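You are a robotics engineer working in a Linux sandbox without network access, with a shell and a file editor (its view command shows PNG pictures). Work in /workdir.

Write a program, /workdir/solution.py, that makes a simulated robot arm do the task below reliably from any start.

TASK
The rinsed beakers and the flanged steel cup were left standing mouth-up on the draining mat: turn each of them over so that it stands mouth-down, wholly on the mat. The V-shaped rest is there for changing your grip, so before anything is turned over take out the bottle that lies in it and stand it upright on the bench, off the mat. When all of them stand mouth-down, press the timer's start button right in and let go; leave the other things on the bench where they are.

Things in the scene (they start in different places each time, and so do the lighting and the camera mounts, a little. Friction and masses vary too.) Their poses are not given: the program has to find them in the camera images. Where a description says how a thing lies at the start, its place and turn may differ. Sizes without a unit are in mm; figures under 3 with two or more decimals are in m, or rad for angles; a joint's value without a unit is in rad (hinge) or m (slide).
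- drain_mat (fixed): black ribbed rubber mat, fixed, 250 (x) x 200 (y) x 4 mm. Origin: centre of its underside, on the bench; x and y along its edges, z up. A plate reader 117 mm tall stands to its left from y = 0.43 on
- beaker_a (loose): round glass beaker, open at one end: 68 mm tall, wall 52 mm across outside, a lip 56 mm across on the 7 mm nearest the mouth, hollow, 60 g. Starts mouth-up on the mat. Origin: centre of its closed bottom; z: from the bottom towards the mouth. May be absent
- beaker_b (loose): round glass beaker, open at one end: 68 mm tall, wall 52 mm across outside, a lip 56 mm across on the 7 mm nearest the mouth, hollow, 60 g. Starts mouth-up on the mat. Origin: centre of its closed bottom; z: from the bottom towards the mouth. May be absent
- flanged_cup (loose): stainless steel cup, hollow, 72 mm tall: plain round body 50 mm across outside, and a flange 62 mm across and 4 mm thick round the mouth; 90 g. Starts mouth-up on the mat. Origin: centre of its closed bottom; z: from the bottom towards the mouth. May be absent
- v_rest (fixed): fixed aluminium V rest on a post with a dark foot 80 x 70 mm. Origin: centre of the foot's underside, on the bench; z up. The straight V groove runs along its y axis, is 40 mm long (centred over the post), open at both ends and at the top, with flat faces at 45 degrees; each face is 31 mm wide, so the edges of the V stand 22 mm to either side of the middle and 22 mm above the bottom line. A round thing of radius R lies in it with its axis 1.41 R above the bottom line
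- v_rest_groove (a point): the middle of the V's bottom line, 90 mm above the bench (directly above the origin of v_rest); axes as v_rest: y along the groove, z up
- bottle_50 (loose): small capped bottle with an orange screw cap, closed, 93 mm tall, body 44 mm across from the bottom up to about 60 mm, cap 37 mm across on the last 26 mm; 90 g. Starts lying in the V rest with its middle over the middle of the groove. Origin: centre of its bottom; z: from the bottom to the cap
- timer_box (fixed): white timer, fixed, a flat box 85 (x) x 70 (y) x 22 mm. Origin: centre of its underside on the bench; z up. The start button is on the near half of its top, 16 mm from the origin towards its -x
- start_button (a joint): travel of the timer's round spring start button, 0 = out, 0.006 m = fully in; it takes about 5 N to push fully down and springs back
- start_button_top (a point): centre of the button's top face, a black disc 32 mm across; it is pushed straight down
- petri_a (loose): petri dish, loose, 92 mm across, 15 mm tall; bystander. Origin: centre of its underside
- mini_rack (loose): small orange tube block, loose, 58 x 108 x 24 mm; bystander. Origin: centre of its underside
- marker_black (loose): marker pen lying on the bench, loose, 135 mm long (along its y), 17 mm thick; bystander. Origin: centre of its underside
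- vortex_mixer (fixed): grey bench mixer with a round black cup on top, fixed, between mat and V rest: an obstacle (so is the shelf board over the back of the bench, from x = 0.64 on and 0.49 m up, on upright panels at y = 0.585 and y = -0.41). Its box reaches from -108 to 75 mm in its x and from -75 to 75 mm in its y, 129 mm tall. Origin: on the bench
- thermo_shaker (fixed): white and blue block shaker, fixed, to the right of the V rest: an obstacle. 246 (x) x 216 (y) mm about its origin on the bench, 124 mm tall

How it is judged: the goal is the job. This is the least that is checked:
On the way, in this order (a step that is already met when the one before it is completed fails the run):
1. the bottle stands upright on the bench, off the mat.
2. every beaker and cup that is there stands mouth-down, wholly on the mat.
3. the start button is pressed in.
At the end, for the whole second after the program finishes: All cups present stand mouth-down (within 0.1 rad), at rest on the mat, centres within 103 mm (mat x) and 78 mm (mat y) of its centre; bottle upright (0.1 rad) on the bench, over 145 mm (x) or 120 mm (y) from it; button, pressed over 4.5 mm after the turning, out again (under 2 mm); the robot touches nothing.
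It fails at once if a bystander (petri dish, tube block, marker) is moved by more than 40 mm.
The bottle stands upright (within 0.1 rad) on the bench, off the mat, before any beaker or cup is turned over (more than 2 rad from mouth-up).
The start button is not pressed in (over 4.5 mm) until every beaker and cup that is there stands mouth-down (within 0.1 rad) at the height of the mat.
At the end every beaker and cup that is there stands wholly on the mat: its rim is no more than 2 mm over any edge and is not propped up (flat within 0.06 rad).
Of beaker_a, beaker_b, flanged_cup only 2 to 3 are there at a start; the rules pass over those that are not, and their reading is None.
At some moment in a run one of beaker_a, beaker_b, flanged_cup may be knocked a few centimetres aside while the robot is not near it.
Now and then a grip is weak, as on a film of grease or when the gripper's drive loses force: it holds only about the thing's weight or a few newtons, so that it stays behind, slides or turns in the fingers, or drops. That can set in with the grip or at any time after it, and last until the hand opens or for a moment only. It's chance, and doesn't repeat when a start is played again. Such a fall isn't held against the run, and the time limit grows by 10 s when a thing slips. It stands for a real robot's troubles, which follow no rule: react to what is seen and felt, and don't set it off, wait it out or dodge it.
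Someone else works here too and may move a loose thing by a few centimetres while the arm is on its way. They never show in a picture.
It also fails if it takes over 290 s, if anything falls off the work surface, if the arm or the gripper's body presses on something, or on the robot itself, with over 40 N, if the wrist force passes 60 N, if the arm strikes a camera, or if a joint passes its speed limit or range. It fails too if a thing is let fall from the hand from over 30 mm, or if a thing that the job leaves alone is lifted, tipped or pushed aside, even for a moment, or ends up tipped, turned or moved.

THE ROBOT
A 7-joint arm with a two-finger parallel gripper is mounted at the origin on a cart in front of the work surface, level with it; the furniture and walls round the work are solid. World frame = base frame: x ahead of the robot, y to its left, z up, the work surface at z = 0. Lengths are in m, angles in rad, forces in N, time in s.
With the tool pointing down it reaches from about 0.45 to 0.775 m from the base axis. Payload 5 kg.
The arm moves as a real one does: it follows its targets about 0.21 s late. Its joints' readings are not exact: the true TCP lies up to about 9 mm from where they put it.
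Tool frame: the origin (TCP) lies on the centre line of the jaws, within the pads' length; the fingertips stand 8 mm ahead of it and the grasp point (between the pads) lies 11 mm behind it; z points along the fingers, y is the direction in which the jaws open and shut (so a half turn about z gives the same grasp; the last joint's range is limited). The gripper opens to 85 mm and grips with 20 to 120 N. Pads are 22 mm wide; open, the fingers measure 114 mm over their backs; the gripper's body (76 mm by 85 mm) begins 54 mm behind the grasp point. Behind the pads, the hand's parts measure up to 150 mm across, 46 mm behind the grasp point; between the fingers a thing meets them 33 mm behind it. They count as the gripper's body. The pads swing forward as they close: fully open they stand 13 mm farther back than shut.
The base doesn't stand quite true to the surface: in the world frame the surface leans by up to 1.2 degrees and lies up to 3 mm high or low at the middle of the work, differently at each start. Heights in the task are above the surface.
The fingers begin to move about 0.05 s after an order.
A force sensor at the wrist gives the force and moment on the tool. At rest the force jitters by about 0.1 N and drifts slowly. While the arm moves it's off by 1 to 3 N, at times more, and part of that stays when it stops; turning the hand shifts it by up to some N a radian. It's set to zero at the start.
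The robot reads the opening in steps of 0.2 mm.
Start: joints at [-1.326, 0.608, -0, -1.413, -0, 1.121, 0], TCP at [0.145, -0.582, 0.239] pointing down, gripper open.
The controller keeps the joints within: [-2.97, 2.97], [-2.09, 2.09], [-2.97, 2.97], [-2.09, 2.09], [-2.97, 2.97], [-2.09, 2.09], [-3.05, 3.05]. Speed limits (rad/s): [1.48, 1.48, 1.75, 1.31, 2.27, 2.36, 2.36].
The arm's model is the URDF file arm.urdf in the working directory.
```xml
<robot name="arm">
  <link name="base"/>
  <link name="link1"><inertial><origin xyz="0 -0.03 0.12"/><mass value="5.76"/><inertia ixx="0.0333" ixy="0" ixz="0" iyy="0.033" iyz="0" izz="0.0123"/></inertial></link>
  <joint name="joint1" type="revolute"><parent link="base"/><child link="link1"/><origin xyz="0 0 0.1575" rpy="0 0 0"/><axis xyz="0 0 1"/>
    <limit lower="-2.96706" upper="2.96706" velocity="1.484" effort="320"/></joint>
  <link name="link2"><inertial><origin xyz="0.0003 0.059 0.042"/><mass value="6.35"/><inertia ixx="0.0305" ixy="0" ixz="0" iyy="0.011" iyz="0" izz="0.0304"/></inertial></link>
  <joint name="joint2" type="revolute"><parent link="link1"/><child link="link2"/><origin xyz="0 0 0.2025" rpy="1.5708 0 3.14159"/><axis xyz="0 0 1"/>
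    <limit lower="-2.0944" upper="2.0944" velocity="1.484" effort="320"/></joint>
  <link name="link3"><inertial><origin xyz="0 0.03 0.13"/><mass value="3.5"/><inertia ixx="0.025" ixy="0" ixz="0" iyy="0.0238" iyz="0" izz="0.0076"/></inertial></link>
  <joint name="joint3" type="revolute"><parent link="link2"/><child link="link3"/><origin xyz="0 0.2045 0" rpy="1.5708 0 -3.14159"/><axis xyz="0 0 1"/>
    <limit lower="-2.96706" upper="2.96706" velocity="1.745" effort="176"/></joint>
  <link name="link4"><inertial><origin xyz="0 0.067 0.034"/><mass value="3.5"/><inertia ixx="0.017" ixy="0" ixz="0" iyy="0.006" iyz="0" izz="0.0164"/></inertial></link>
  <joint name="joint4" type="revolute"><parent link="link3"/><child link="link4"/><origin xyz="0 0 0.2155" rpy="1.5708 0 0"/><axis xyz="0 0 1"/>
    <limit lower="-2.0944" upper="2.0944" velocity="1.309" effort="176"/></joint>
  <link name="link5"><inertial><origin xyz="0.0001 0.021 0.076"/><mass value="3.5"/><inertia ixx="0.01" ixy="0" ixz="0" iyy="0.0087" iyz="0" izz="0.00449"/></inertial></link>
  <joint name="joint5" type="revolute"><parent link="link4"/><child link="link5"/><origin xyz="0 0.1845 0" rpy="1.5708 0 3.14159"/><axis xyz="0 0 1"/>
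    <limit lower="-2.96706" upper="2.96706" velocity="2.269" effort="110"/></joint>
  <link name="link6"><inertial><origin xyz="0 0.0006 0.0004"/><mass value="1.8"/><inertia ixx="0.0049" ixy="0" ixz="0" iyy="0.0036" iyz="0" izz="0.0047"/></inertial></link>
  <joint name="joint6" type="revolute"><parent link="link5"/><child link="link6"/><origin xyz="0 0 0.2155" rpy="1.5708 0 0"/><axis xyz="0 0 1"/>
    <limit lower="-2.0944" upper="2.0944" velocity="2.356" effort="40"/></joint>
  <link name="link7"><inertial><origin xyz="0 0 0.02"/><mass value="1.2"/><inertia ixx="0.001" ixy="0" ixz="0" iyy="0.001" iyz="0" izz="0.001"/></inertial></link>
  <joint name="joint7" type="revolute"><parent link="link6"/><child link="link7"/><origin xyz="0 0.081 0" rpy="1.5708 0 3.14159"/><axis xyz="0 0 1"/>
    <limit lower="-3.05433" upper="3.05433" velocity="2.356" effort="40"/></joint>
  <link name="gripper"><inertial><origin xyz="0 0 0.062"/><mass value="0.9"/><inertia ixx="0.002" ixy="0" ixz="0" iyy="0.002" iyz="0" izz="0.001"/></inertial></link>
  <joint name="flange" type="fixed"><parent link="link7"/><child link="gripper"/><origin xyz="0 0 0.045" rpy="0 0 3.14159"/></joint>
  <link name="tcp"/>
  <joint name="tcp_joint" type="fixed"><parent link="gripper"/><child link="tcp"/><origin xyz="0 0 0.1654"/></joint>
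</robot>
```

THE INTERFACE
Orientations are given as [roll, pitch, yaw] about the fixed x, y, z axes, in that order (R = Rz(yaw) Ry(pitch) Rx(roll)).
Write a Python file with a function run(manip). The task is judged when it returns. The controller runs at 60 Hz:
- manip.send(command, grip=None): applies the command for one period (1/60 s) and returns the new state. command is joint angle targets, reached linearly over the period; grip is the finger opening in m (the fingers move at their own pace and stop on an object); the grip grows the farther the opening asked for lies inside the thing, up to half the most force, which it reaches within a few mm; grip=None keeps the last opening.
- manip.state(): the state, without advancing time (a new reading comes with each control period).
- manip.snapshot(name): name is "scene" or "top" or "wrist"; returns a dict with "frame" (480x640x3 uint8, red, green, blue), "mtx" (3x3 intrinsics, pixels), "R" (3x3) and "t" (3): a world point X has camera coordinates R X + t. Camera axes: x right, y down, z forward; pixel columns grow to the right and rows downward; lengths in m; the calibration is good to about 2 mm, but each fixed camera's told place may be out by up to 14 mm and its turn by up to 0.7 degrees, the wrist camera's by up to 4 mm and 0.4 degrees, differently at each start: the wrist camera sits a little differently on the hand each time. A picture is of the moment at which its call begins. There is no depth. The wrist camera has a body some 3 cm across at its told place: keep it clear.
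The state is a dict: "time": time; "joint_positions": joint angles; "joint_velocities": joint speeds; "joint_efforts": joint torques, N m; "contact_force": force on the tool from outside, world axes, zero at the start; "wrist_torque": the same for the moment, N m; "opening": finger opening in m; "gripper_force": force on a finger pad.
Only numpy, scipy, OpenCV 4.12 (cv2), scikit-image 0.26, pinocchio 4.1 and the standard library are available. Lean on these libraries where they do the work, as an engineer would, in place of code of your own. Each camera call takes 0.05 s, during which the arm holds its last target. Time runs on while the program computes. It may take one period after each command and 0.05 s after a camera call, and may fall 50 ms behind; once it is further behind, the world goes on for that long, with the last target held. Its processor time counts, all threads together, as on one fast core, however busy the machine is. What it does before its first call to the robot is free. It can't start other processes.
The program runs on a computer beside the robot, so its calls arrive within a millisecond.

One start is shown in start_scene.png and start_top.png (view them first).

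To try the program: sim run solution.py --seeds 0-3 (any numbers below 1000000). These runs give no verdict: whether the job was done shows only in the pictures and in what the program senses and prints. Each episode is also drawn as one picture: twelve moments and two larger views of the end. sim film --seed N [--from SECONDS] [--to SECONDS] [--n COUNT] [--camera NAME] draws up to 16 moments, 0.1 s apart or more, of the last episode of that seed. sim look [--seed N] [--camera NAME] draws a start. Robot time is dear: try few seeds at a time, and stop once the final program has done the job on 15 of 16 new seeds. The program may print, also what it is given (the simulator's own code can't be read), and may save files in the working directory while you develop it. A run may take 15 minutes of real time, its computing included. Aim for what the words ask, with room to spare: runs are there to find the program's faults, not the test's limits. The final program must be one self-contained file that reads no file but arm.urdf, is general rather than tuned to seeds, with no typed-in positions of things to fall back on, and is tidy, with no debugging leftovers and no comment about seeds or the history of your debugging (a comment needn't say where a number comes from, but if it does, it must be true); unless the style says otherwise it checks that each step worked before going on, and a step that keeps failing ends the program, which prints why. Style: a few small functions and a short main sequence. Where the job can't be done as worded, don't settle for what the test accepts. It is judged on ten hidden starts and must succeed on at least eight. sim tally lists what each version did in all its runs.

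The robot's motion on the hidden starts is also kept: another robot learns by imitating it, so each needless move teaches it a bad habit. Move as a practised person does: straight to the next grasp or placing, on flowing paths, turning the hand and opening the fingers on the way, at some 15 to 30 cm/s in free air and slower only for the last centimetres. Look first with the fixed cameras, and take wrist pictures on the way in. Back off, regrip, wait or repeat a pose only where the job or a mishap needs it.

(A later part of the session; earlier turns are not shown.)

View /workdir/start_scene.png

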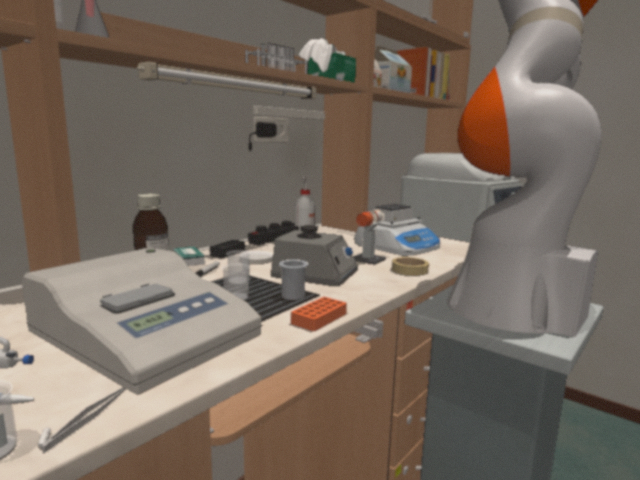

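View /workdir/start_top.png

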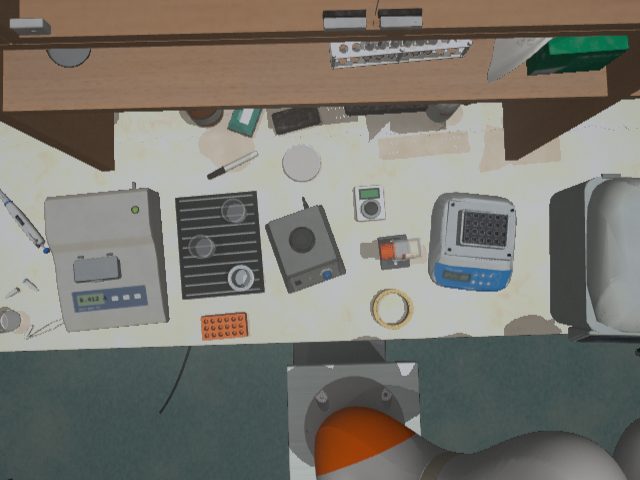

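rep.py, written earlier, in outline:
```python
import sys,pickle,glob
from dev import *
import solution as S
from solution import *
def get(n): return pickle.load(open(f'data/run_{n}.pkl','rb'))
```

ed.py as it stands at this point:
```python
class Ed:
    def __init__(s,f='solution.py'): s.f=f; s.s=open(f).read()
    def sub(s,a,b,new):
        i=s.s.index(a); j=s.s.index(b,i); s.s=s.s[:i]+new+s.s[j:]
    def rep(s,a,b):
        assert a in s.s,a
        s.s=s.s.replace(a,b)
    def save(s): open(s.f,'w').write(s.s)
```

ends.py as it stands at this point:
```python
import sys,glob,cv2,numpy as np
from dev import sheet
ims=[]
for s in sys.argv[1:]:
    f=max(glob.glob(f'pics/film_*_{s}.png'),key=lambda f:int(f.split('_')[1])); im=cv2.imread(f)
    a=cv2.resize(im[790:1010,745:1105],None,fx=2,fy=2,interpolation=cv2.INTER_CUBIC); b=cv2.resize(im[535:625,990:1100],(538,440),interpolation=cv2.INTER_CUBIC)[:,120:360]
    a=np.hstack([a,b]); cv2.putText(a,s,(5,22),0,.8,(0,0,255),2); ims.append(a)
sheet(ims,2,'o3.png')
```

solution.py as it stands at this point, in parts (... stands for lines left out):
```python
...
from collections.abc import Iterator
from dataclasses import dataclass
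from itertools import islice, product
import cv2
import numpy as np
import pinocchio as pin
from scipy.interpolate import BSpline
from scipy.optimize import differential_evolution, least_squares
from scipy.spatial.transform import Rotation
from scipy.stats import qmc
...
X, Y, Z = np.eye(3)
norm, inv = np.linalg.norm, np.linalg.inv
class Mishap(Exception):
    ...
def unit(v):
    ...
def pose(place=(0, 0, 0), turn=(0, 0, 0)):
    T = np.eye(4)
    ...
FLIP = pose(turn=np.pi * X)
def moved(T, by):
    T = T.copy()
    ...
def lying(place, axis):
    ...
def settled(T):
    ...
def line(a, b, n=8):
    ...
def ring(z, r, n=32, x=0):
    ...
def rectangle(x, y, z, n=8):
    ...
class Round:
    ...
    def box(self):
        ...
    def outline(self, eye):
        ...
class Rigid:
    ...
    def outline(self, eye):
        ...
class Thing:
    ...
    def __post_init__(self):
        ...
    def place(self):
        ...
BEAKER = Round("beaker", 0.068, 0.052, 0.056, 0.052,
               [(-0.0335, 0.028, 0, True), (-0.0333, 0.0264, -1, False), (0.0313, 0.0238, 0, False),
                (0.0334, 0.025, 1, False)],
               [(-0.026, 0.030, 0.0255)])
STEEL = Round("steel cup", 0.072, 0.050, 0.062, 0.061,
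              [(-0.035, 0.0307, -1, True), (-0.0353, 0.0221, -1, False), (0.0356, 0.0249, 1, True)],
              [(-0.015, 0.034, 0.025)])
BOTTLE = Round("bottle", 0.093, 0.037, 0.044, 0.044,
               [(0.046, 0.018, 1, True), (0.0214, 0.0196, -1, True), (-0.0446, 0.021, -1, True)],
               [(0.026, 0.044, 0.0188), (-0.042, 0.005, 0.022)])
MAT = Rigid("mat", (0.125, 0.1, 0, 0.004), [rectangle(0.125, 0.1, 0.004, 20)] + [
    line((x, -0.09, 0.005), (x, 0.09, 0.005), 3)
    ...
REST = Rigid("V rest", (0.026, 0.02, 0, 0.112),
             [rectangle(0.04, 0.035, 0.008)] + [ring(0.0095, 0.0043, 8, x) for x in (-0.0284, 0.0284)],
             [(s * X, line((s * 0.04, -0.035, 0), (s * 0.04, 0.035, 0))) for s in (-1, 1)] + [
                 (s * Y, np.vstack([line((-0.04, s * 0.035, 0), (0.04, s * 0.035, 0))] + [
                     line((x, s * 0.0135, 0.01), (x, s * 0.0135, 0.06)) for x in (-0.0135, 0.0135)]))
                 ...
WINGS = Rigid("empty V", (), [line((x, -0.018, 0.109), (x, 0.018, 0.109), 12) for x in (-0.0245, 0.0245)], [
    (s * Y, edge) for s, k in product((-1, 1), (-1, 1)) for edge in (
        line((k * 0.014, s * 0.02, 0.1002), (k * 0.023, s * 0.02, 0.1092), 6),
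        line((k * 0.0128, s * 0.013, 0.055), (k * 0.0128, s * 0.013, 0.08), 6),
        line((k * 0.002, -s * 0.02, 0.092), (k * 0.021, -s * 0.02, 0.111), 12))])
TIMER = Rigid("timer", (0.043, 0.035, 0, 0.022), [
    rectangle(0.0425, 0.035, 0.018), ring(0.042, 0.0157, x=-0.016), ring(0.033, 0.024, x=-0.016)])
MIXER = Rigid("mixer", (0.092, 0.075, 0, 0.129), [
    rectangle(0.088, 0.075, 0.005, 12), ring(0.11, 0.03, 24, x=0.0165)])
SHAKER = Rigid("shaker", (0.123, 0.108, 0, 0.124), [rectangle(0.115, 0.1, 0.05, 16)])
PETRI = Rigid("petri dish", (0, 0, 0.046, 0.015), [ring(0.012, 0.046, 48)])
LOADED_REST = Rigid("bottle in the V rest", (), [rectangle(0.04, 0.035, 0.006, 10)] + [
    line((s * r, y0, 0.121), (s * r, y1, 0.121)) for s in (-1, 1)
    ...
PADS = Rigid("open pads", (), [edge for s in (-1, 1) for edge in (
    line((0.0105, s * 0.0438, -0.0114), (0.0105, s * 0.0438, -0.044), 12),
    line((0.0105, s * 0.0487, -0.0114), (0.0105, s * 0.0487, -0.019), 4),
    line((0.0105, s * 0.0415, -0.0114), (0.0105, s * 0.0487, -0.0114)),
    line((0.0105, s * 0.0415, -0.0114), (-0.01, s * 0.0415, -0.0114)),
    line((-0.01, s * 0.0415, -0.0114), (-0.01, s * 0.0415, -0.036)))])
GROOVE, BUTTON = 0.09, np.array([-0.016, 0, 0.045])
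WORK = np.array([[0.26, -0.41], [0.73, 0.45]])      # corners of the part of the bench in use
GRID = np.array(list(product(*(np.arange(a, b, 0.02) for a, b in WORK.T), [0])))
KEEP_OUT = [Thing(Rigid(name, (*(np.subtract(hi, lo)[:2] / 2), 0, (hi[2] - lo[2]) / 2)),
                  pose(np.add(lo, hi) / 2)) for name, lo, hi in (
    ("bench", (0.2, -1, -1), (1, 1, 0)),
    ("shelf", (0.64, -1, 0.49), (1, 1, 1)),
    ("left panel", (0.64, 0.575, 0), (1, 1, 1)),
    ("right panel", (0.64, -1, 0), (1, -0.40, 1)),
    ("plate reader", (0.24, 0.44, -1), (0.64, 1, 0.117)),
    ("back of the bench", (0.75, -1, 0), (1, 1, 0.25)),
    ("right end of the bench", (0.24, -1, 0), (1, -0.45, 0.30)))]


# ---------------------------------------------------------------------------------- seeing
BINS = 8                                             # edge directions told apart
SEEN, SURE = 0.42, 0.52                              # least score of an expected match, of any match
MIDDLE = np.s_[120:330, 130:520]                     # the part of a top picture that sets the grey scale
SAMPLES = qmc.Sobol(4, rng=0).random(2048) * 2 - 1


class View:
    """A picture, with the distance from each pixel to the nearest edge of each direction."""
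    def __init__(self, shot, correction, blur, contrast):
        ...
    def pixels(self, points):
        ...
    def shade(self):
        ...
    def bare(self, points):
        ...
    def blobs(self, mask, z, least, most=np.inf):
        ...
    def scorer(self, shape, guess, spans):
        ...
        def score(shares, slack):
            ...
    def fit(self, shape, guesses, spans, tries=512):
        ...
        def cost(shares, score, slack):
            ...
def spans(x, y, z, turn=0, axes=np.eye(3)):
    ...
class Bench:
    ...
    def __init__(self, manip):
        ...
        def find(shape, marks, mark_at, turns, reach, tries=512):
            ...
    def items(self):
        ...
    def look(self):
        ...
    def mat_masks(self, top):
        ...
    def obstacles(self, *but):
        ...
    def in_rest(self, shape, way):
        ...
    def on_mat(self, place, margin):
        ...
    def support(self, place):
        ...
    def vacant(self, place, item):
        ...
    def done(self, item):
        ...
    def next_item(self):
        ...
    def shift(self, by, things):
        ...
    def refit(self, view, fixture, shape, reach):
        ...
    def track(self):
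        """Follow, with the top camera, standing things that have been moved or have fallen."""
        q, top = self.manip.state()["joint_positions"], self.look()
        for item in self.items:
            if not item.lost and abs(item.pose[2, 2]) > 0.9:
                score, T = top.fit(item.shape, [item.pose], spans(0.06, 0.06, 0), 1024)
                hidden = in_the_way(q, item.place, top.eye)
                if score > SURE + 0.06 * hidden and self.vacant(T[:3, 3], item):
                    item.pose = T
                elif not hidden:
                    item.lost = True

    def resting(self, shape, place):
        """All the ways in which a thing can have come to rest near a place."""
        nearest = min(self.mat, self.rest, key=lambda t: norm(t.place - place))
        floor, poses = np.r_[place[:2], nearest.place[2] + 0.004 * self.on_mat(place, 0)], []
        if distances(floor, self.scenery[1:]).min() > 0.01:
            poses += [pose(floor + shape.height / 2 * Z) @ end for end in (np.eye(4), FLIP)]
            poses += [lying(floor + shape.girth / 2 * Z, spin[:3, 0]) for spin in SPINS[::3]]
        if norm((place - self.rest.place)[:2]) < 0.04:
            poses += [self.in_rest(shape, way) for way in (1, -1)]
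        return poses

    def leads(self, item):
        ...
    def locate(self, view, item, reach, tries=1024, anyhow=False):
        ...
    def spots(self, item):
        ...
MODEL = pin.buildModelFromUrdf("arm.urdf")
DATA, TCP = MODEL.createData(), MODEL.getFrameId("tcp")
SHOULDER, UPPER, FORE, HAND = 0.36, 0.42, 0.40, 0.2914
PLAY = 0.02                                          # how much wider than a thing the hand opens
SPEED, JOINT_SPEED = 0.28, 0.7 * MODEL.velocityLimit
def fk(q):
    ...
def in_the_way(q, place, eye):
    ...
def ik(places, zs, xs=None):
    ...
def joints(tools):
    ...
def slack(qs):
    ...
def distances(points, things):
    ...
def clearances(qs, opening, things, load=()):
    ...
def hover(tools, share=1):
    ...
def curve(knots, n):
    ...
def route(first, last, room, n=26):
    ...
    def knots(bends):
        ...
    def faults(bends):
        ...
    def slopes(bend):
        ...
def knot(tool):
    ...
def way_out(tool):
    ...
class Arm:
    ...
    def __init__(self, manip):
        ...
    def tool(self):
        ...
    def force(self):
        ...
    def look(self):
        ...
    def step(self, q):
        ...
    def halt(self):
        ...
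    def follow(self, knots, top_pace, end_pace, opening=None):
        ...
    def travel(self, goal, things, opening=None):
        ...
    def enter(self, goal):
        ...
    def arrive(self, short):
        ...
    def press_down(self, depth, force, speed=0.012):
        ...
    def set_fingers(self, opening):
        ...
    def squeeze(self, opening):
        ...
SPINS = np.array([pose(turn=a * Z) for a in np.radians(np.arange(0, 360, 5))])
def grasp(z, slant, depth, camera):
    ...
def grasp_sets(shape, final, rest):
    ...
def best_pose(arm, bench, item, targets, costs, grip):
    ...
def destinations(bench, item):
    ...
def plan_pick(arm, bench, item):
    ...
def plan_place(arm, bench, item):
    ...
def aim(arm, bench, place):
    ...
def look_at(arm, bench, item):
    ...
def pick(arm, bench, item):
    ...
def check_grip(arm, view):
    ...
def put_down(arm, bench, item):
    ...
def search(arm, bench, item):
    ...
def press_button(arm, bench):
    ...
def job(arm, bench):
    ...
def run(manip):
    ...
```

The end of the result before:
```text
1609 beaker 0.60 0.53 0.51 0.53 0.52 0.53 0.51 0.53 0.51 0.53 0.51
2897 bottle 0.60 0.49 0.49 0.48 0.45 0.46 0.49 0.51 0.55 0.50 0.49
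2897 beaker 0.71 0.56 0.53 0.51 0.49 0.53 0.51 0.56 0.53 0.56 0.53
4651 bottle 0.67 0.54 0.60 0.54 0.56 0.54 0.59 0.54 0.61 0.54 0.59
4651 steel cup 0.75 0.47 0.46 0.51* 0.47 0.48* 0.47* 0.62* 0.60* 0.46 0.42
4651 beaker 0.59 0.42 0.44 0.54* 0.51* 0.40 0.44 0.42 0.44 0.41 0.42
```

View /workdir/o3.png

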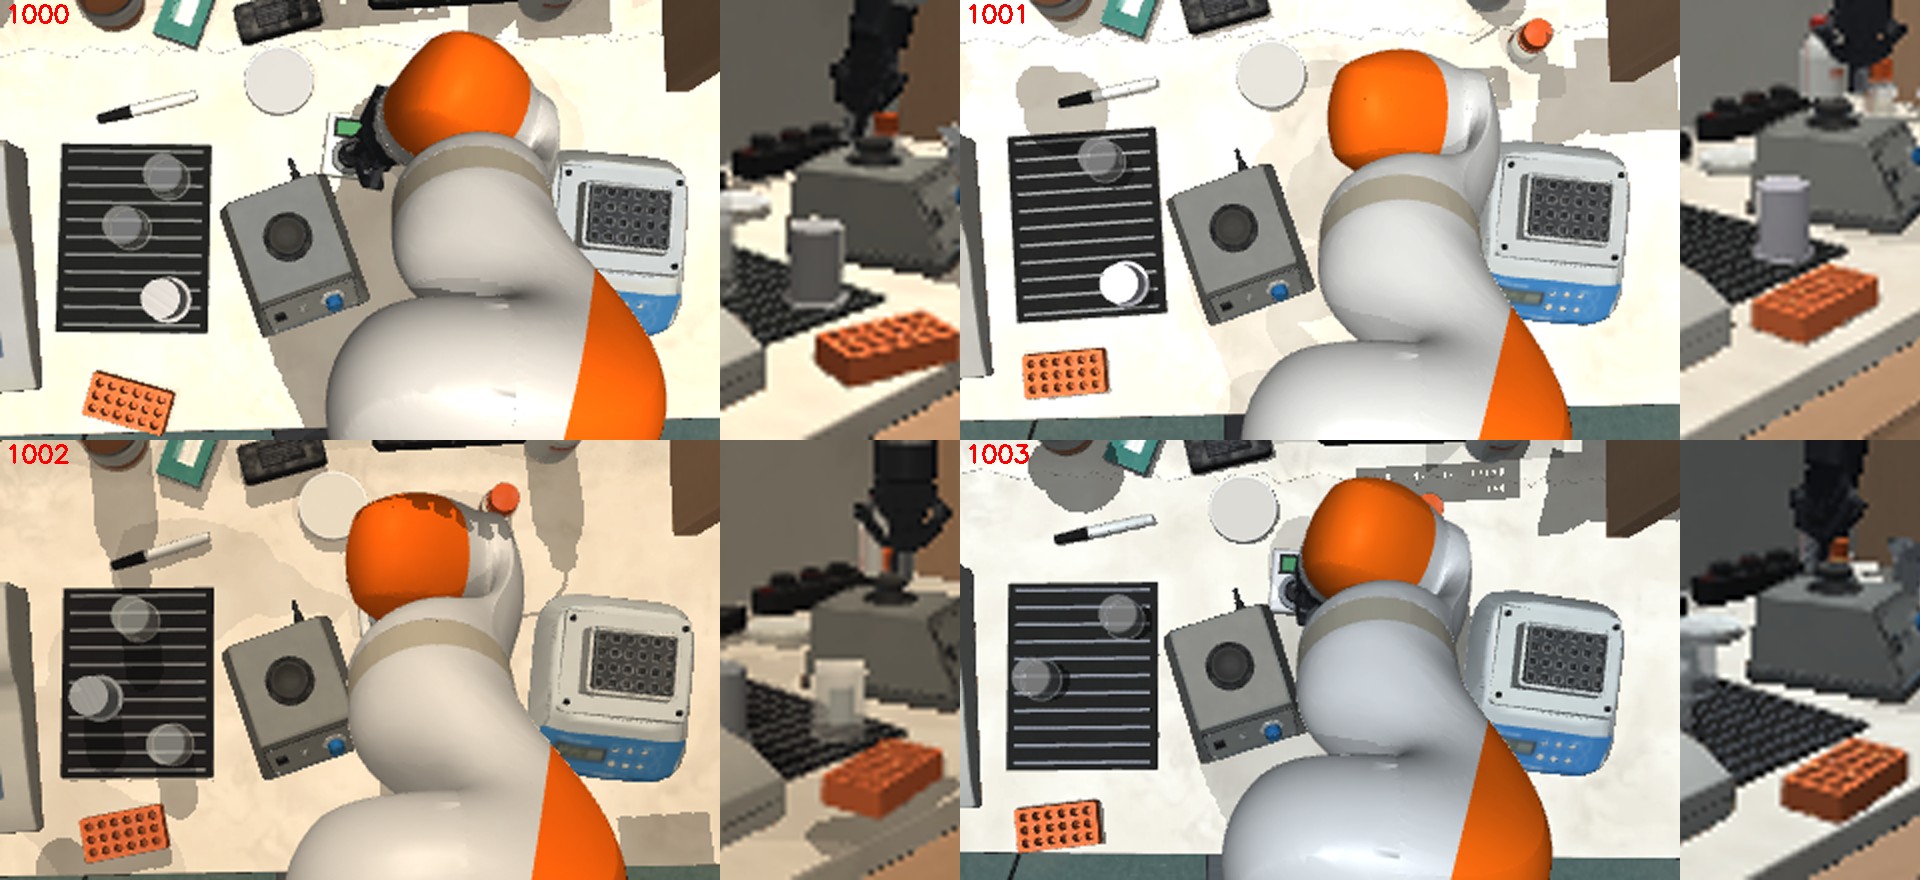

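```bash
cd /workdir && python - <<'EOF'
from rep import *
import collections
R=collections.defaultdict(list)
for n in ['7744','4012','1610','5786','4556','1609','2897','4651','3086','8170','0182','5800','0338','1813','5675','6607','3226']:
    r=get(n)
    for f in r['fits']:
        if r['shots'][f['shot']][0]=='top' and f['t']>1 and len(f['guesses'])==1 and abs(f['spans'].max()-.06)<1e-6:
            q=r['shots'][f['shot']][1]['joint_positions']; g=f['guesses'][0]
            R[(f['shape'],'up' if g[2,2]<0 else 'done','hidden' if in_the_way(q,g[:3,3],f['eye']) else 'clear','moved' if norm((f['T']-g)[:3,3])>.015 else 'same')].append(f['score'])
for k in sorted(R): x=np.sort(R[k]); print(k,len(x),' '.join(f'{v:.2f}' for v in x[:22]))
EOF
```

```text
('beaker', 'done', 'clear', 'moved') 7 0.56 0.57 0.60 0.61 0.63 0.66 0.70
('beaker', 'done', 'clear', 'same') 94 0.57 0.59 0.59 0.59 0.61 0.61 0.61 0.61 0.61 0.61 0.63 0.63 0.63 0.63 0.63 0.63 0.63 0.64 0.64 0.64 0.64 0.64
('beaker', 'done', 'hidden', 'moved') 10 0.39 0.42 0.44 0.45 0.45 0.46 0.46 0.46 0.50 0.52
('beaker', 'done', 'hidden', 'same') 16 0.53 0.56 0.59 0.62 0.63 0.64 0.66 0.67 0.69 0.69 0.72 0.72 0.74 0.76 0.76 0.77
('beaker', 'up', 'clear', 'moved') 2 0.63 0.64
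('beaker', 'up', 'clear', 'same') 29 0.60 0.60 0.62 0.63 0.63 0.63 0.63 0.63 0.63 0.63 0.64 0.64 0.64 0.64 0.64 0.64 0.65 0.65 0.65 0.66 0.66 0.66
('beaker', 'up', 'hidden', 'moved') 5 0.45 0.48 0.50 0.50 0.60
('beaker', 'up', 'hidden', 'same') 38 0.50 0.54 0.56 0.58 0.60 0.60 0.62 0.62 0.62 0.63 0.63 0.63 0.64 0.64 0.65 0.65 0.66 0.66 0.66 0.67 0.67 0.67
('bottle', 'done', 'clear', 'same') 58 0.69 0.73 0.73 0.73 0.73 0.73 0.73 0.73 0.73 0.73 0.74 0.74 0.74 0.74 0.74 0.74 0.74 0.74 0.74 0.74 0.74 0.74
('bottle', 'done', 'hidden', 'moved') 5 0.33 0.35 0.48 0.55 0.74
('bottle', 'done', 'hidden', 'same') 33 0.42 0.52 0.62 0.66 0.68 0.68 0.70 0.71 0.71 0.72 0.72 0.73 0.73 0.74 0.74 0.75 0.75 0.75 0.75 0.75 0.75 0.76
('steel cup', 'done', 'clear', 'moved') 2 0.75 0.75
('steel cup', 'done', 'clear', 'same') 35 0.68 0.71 0.71 0.72 0.72 0.72 0.72 0.72 0.73 0.74 0.74 0.74 0.74 0.75 0.75 0.75 0.75 0.75 0.76 0.76 0.76 0.76
('steel cup', 'done', 'hidden', 'moved') 3 0.44 0.46 0.64
('steel cup', 'done', 'hidden', 'same') 8 0.51 0.64 0.69 0.70 0.72 0.75 0.78 0.79
('steel cup', 'up', 'clear', 'moved') 2 0.65 0.65
('steel cup', 'up', 'clear', 'same') 17 0.62 0.63 0.65 0.65 0.66 0.67 0.67 0.68 0.68 0.68 0.69 0.69 0.69 0.70 0.70 0.76 0.77
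('steel cup', 'up', 'hidden', 'same') 31 0.44 0.49 0.51 0.51 0.52 0.52 0.53 0.60 0.62 0.63 0.64 0.65 0.65 0.65 0.65 0.66 0.66 0.67 0.67 0.68 0.68 0.69
```

```bash
cd /workdir && cat > e1.py <<'EOF'
from ed import Ed
e=Ed()
e.sub('''                if score > SURE + 0.06 * hidden''','    def resting','''                doubtful = hidden or norm(T[:3, 3] - item.place) > 0.015
                if score > (SURE if doubtful else LIKELY) and self.vacant(T[:3, 3], item):
                    item.pose = T
                elif not hidden:
                    item.lost, item.leads = True, iter([T] * int(score > SEEN))

''')
e.rep("SEEN, SURE = 0.42, 0.52                              # least score of an expected match, of any match",
      "SEEN, LIKELY, SURE = 0.42, 0.52, 0.6                 # least scores for a match, by how much it must prove")
e.save()
EOF
python e1.py; grep -n "SURE\|LIKELY" solution.py; sim run solution.py --seeds 1004-1007 | grep -v drawn; python ends.py 1004 1005 1006 1007
```

View /workdir/o3.png

```text
191:SEEN, LIKELY, SURE = 0.42, 0.52, 0.6                 # least scores for a match, by how much it must prove
390:                if score > (SURE if doubtful else LIKELY) and self.vacant(T[:3, 3], item):
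seed 1004: ran (51.99 s, 0.81 s of it while the program computed)
  peaks (forces smoothed over 0.04 s; joint_speed as a share of its limit): {'wrist_N': 22.89, 'joint_speed': 0.7}; upsets: ['flanged_cup knocked at 10.0 s']
  printed:
    done
seed 1005: ran (72.66 s, 1.01 s of it while the program computed)
  peaks (forces smoothed over 0.04 s; joint_speed as a share of its limit): {'wrist_N': 20.66, 'joint_speed': 0.7}
  printed:
    done
seed 1006: ran (53.1 s, 0.88 s of it while the program computed)
  peaks (forces smoothed over 0.04 s; joint_speed as a share of its limit): {'wrist_N': 26.65, 'joint_speed': 0.7}; upsets: ['beaker_a knocked at 35.3 s']
  printed:
    done
seed 1007: ran (71.34 s, 1.56 s of it while the program computed)
  peaks (forces smoothed over 0.04 s; joint_speed as a share of its limit): {'wrist_N': 27.08, 'joint_speed': 0.7}; upsets: ['beaker_a knocked at 24.9 s']
  printed:
    bottle: the grip was weak on the way
    steel cup: the grip was weak on the way
    beaker: the grip was weak on the way
    done
4 run
```

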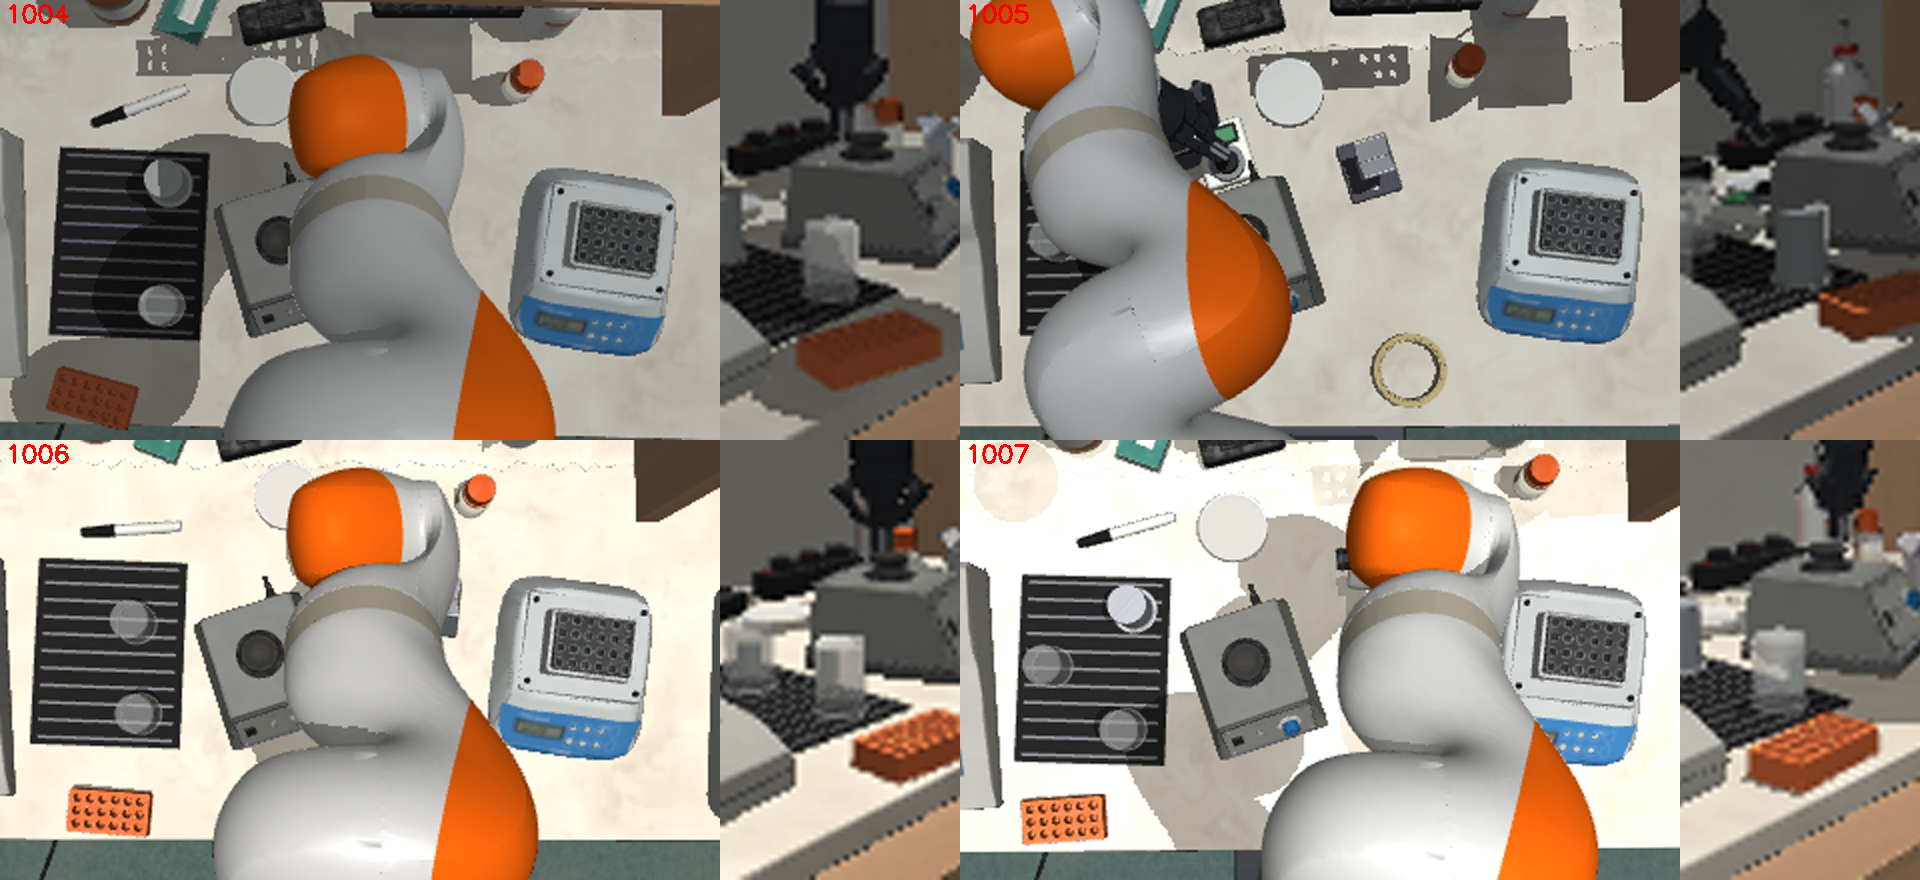

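```bash
cd /workdir && md5sum solution.py && sim film --seed 1005 --from 57 --to 72.6 --n 12 --camera top && sim film --seed 1005 --from 64 --to 72.6 --n 12 --camera wrist && sim film --seed 1005 --from 71.6 --to 72.6 --n 2 --camera scene
```

```bash
cd /workdir && sim run solution.py --seeds 1008-1011 | grep -v drawn; python ends.py 1008 1009 1010 1011
```

```text
c0403a3eb5bbc2b3877983b657ead017  solution.py
picture: /workdir/pics/part_3_1005.png
picture: /workdir/pics/part_4_1005.png
picture: /workdir/pics/part_5_1005.png
```

```text
seed 1008: ran (83.27 s, 1.67 s of it while the program computed)
  peaks (forces smoothed over 0.04 s; joint_speed as a share of its limit): {'wrist_N': 29.43, 'joint_speed': 0.7}; upsets: ['beaker_b knocked at 38.5 s']
  printed:
    beaker: the fingers did not close on it
    done
seed 1009: ran (51.31 s, 0.81 s of it while the program computed)
  peaks (forces smoothed over 0.04 s; joint_speed as a share of its limit): {'wrist_N': 36.66, 'joint_speed': 0.7}; upsets: ['beaker_b knocked at 7.8 s']
  printed:
    done
seed 1010: ran (51.05 s, 1.23 s of it while the program computed)
  peaks (forces smoothed over 0.04 s; joint_speed as a share of its limit): {'wrist_N': 23.28, 'joint_speed': 0.7}; upsets: ['flanged_cup knocked at 46.2 s']
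  printed:
    bottle: the grip was weak on the way
    beaker: the grip was weak on the way
    steel cup: the grip was weak on the way
    done
seed 1011: ran (74.68 s, 1.17 s of it while the program computed)
  peaks (forces smoothed over 0.04 s; joint_speed as a share of its limit): {'wrist_N': 23.63, 'joint_speed': 0.7}; upsets: ['beaker_a knocked at 9.0 s']
  printed:
    done
4 run
```

View /workdir/pics/part_3_1005.png

View /workdir/pics/part_4_1005.png

View /workdir/o3.png

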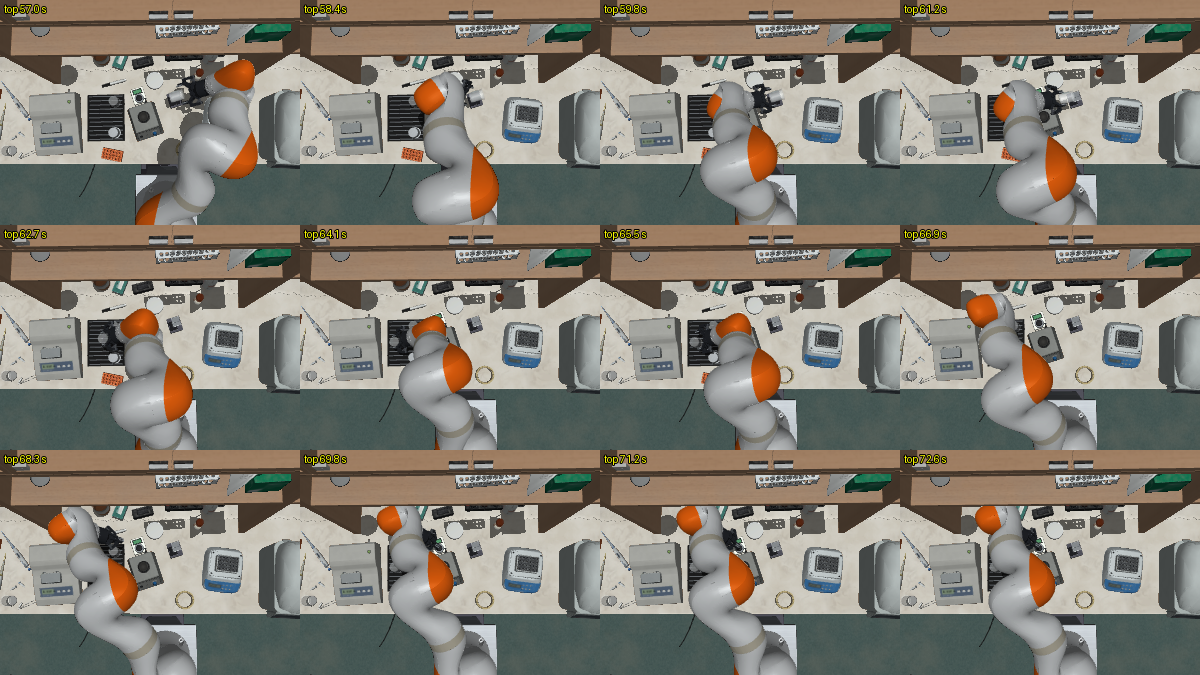

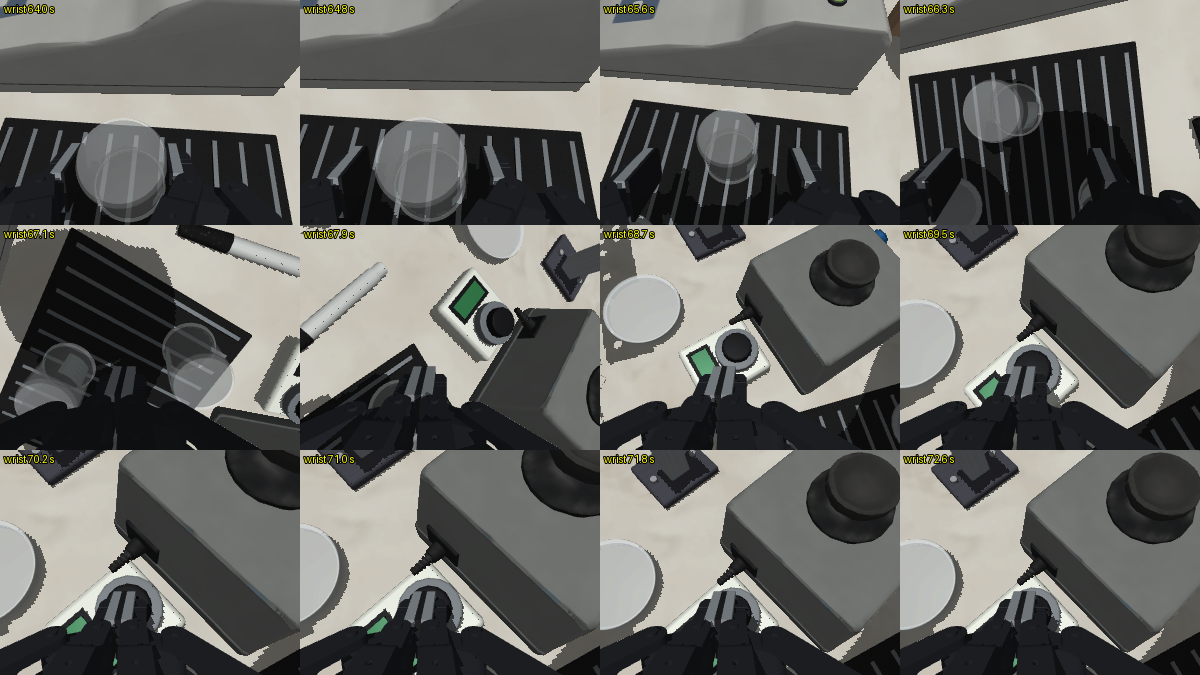

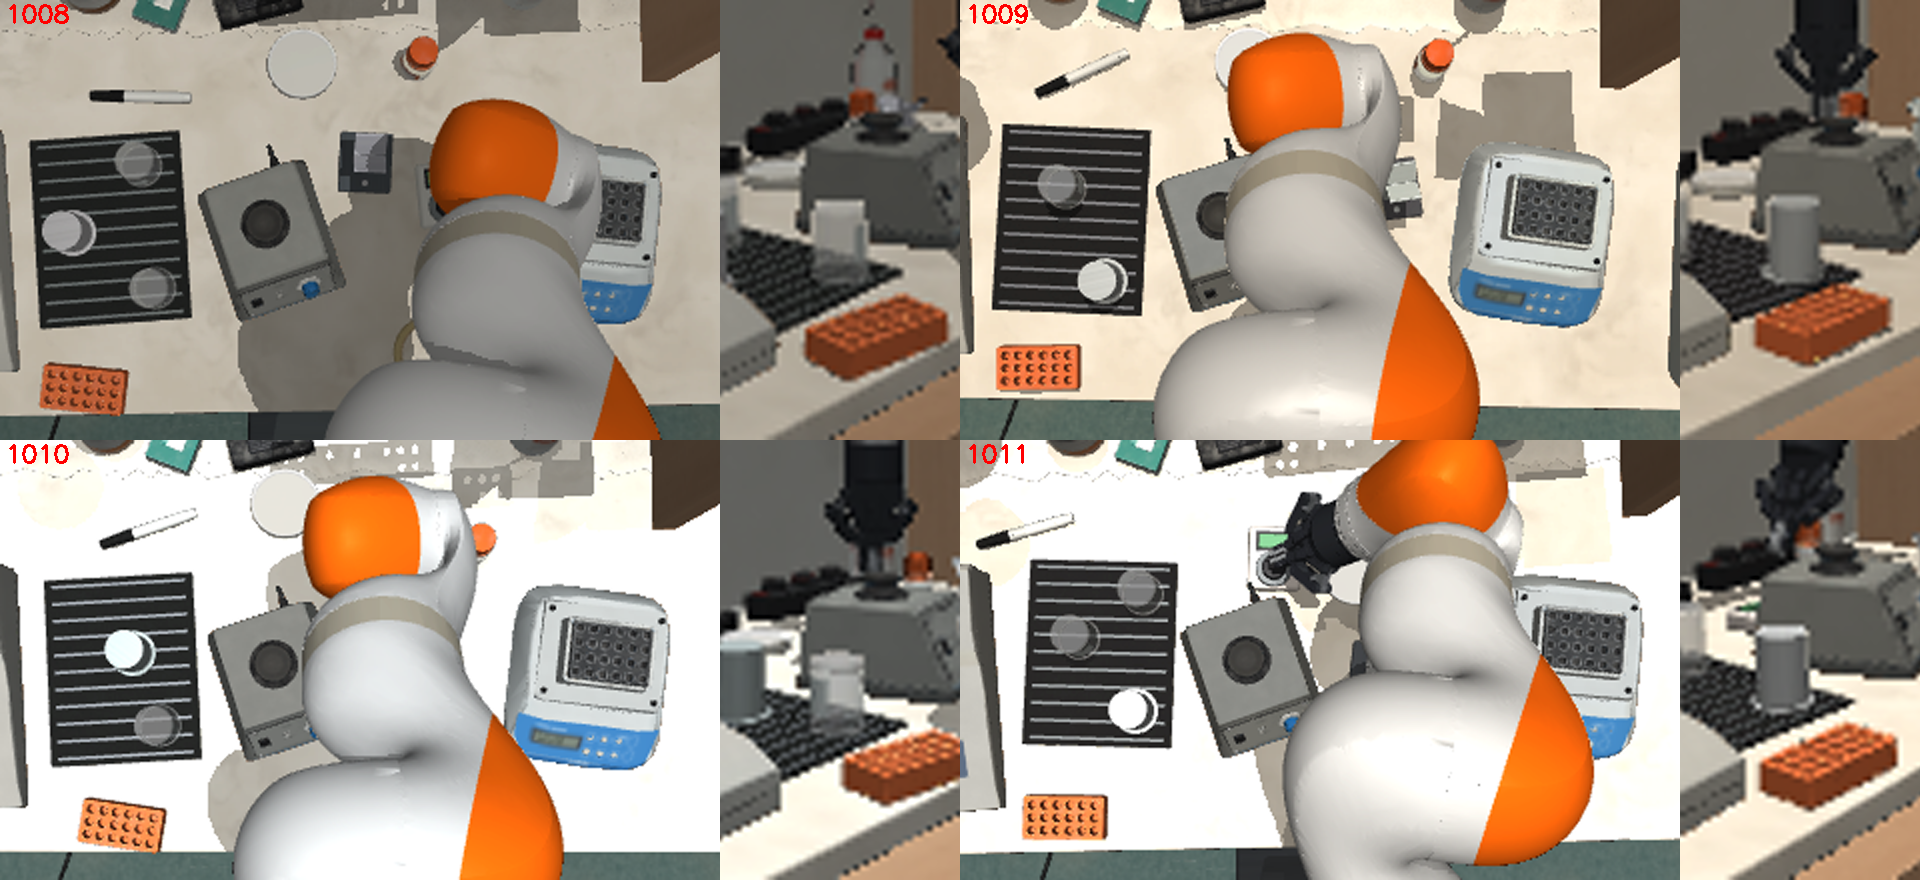

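```bash
cd /workdir && sim run solution.py --seeds 1012-1015 | grep -v drawn; python ends.py 1012 1013 1014 1015
```

View /workdir/o3.png

```text
seed 1012: ran (71.54 s, 1.39 s of it while the program computed)
  peaks (forces smoothed over 0.04 s; joint_speed as a share of its limit): {'wrist_N': 21.04, 'joint_speed': 0.7}; upsets: ['beaker_b knocked at 25.2 s']
  printed:
    beaker: the grip was weak on the way
    done
seed 1013: ran (63.75 s, 1.45 s of it while the program computed)
  peaks (forces smoothed over 0.04 s; joint_speed as a share of its limit): {'wrist_N': 26.39, 'joint_speed': 0.7}; upsets: ['beaker_a knocked at 47.8 s']
  printed:
    beaker: the grip was weak on the way
    done
seed 1014: ran (69.58 s, 1.22 s of it while the program computed)
  peaks (forces smoothed over 0.04 s; joint_speed as a share of its limit): {'wrist_N': 22.77, 'joint_speed': 0.7}; upsets: ['flanged_cup knocked at 64.4 s']
  printed:
    done
seed 1015: ran (60.53 s, 0.81 s of it while the program computed)
  peaks (forces smoothed over 0.04 s; joint_speed as a share of its limit): {'wrist_N': 22.66, 'joint_speed': 0.69}; upsets: ['beaker_b knocked at 46.6 s']
  printed:
    done
4 run
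```

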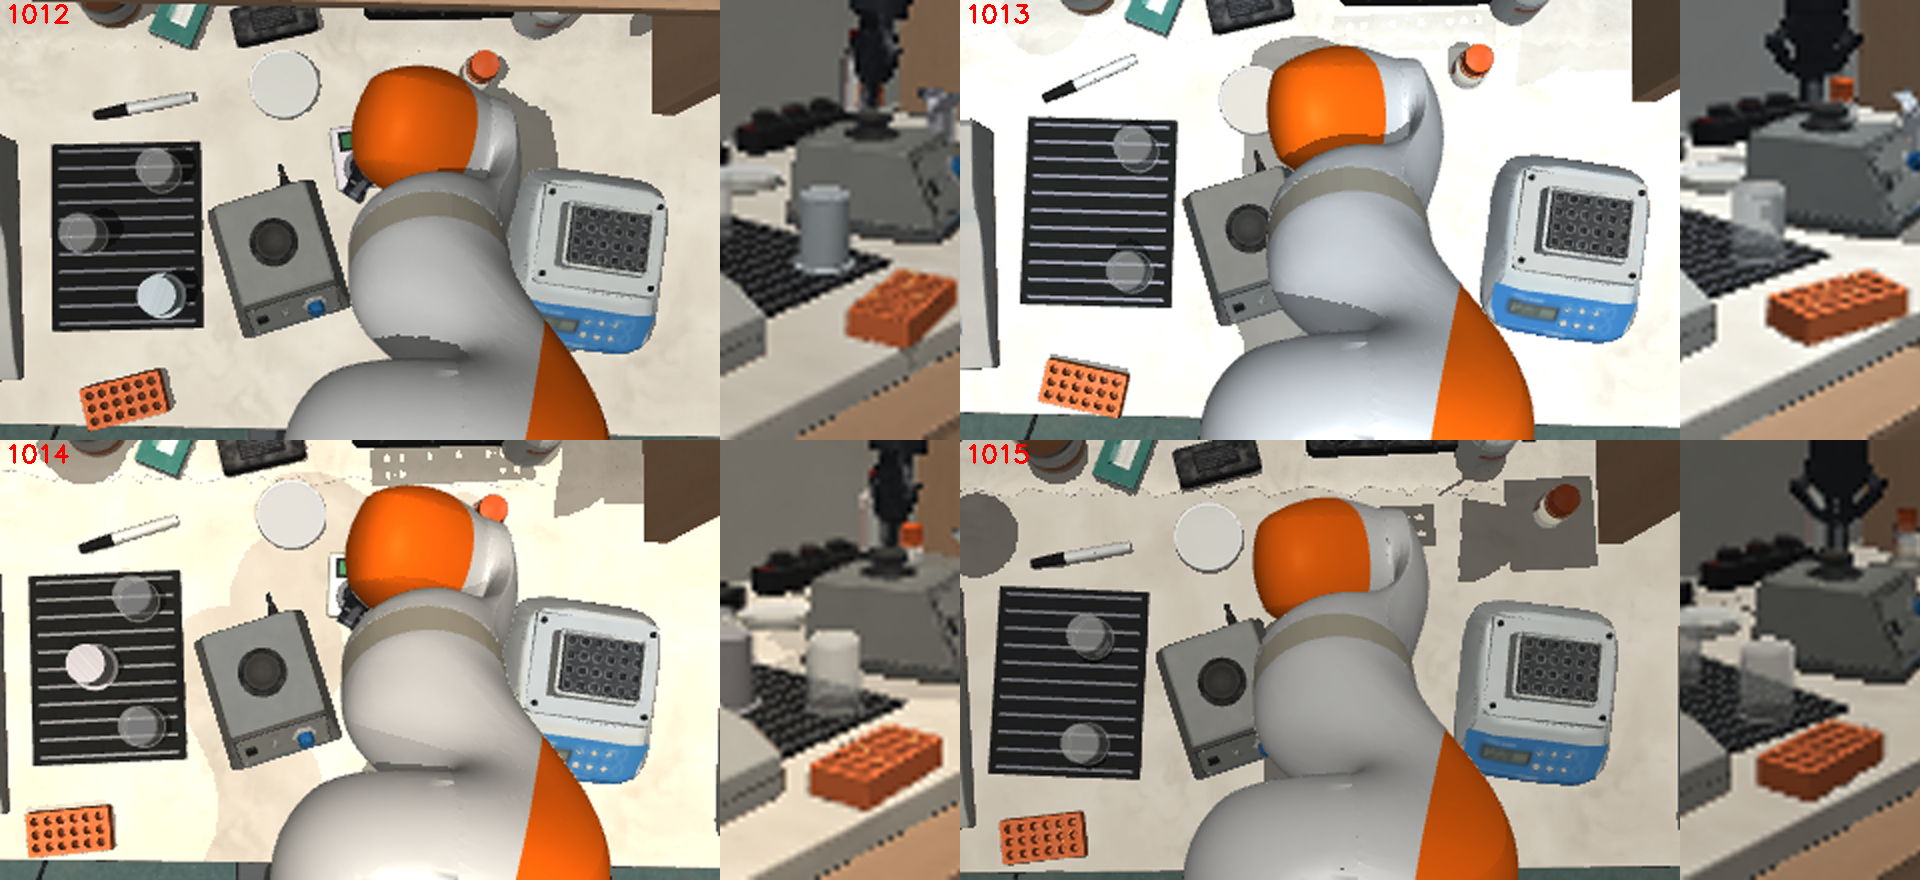

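```bash
cd /workdir && sim run solution.py --seeds 1016-1019 | grep -v drawn; python ends.py 1016 1017 1018 1019
```

View /workdir/o3.png

```text
seed 1016: ran (51.95 s, 0.73 s of it while the program computed)
  peaks (forces smoothed over 0.04 s; joint_speed as a share of its limit): {'wrist_N': 24.63, 'joint_speed': 0.7}
  printed:
    done
seed 1017: ran (58.94 s, 0.84 s of it while the program computed)
  peaks (forces smoothed over 0.04 s; joint_speed as a share of its limit): {'wrist_N': 22.04, 'joint_speed': 0.7}; upsets: ['flanged_cup knocked at 32.9 s']
  printed:
    done
seed 1018: ran (45.63 s, 0.98 s of it while the program computed)
  peaks (forces smoothed over 0.04 s; joint_speed as a share of its limit): {'wrist_N': 23.02, 'joint_speed': 0.69}; upsets: ['flanged_cup knocked at 16.4 s']
  printed:
    bottle: the grip was weak on the way
    beaker: the fingers did not close on it
    beaker: the fingers did not close on it
    beaker: the fingers did not close on it
    beaker: the fingers did not close on it
    beaker: the fingers did not close on it
    beaker: the fingers did not close on it
    beaker: the fingers did not close on it
    beaker: the fingers did not close on it
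    stopped: things keep going wrong with the beaker
seed 1019: ran (71.07 s, 1.05 s of it while the program computed)
  peaks (forces smoothed over 0.04 s; joint_speed as a share of its limit): {'wrist_N': 21.6, 'joint_speed': 0.7}; upsets: ['beaker_b knocked at 34.9 s']
  printed:
    done
4 run
```

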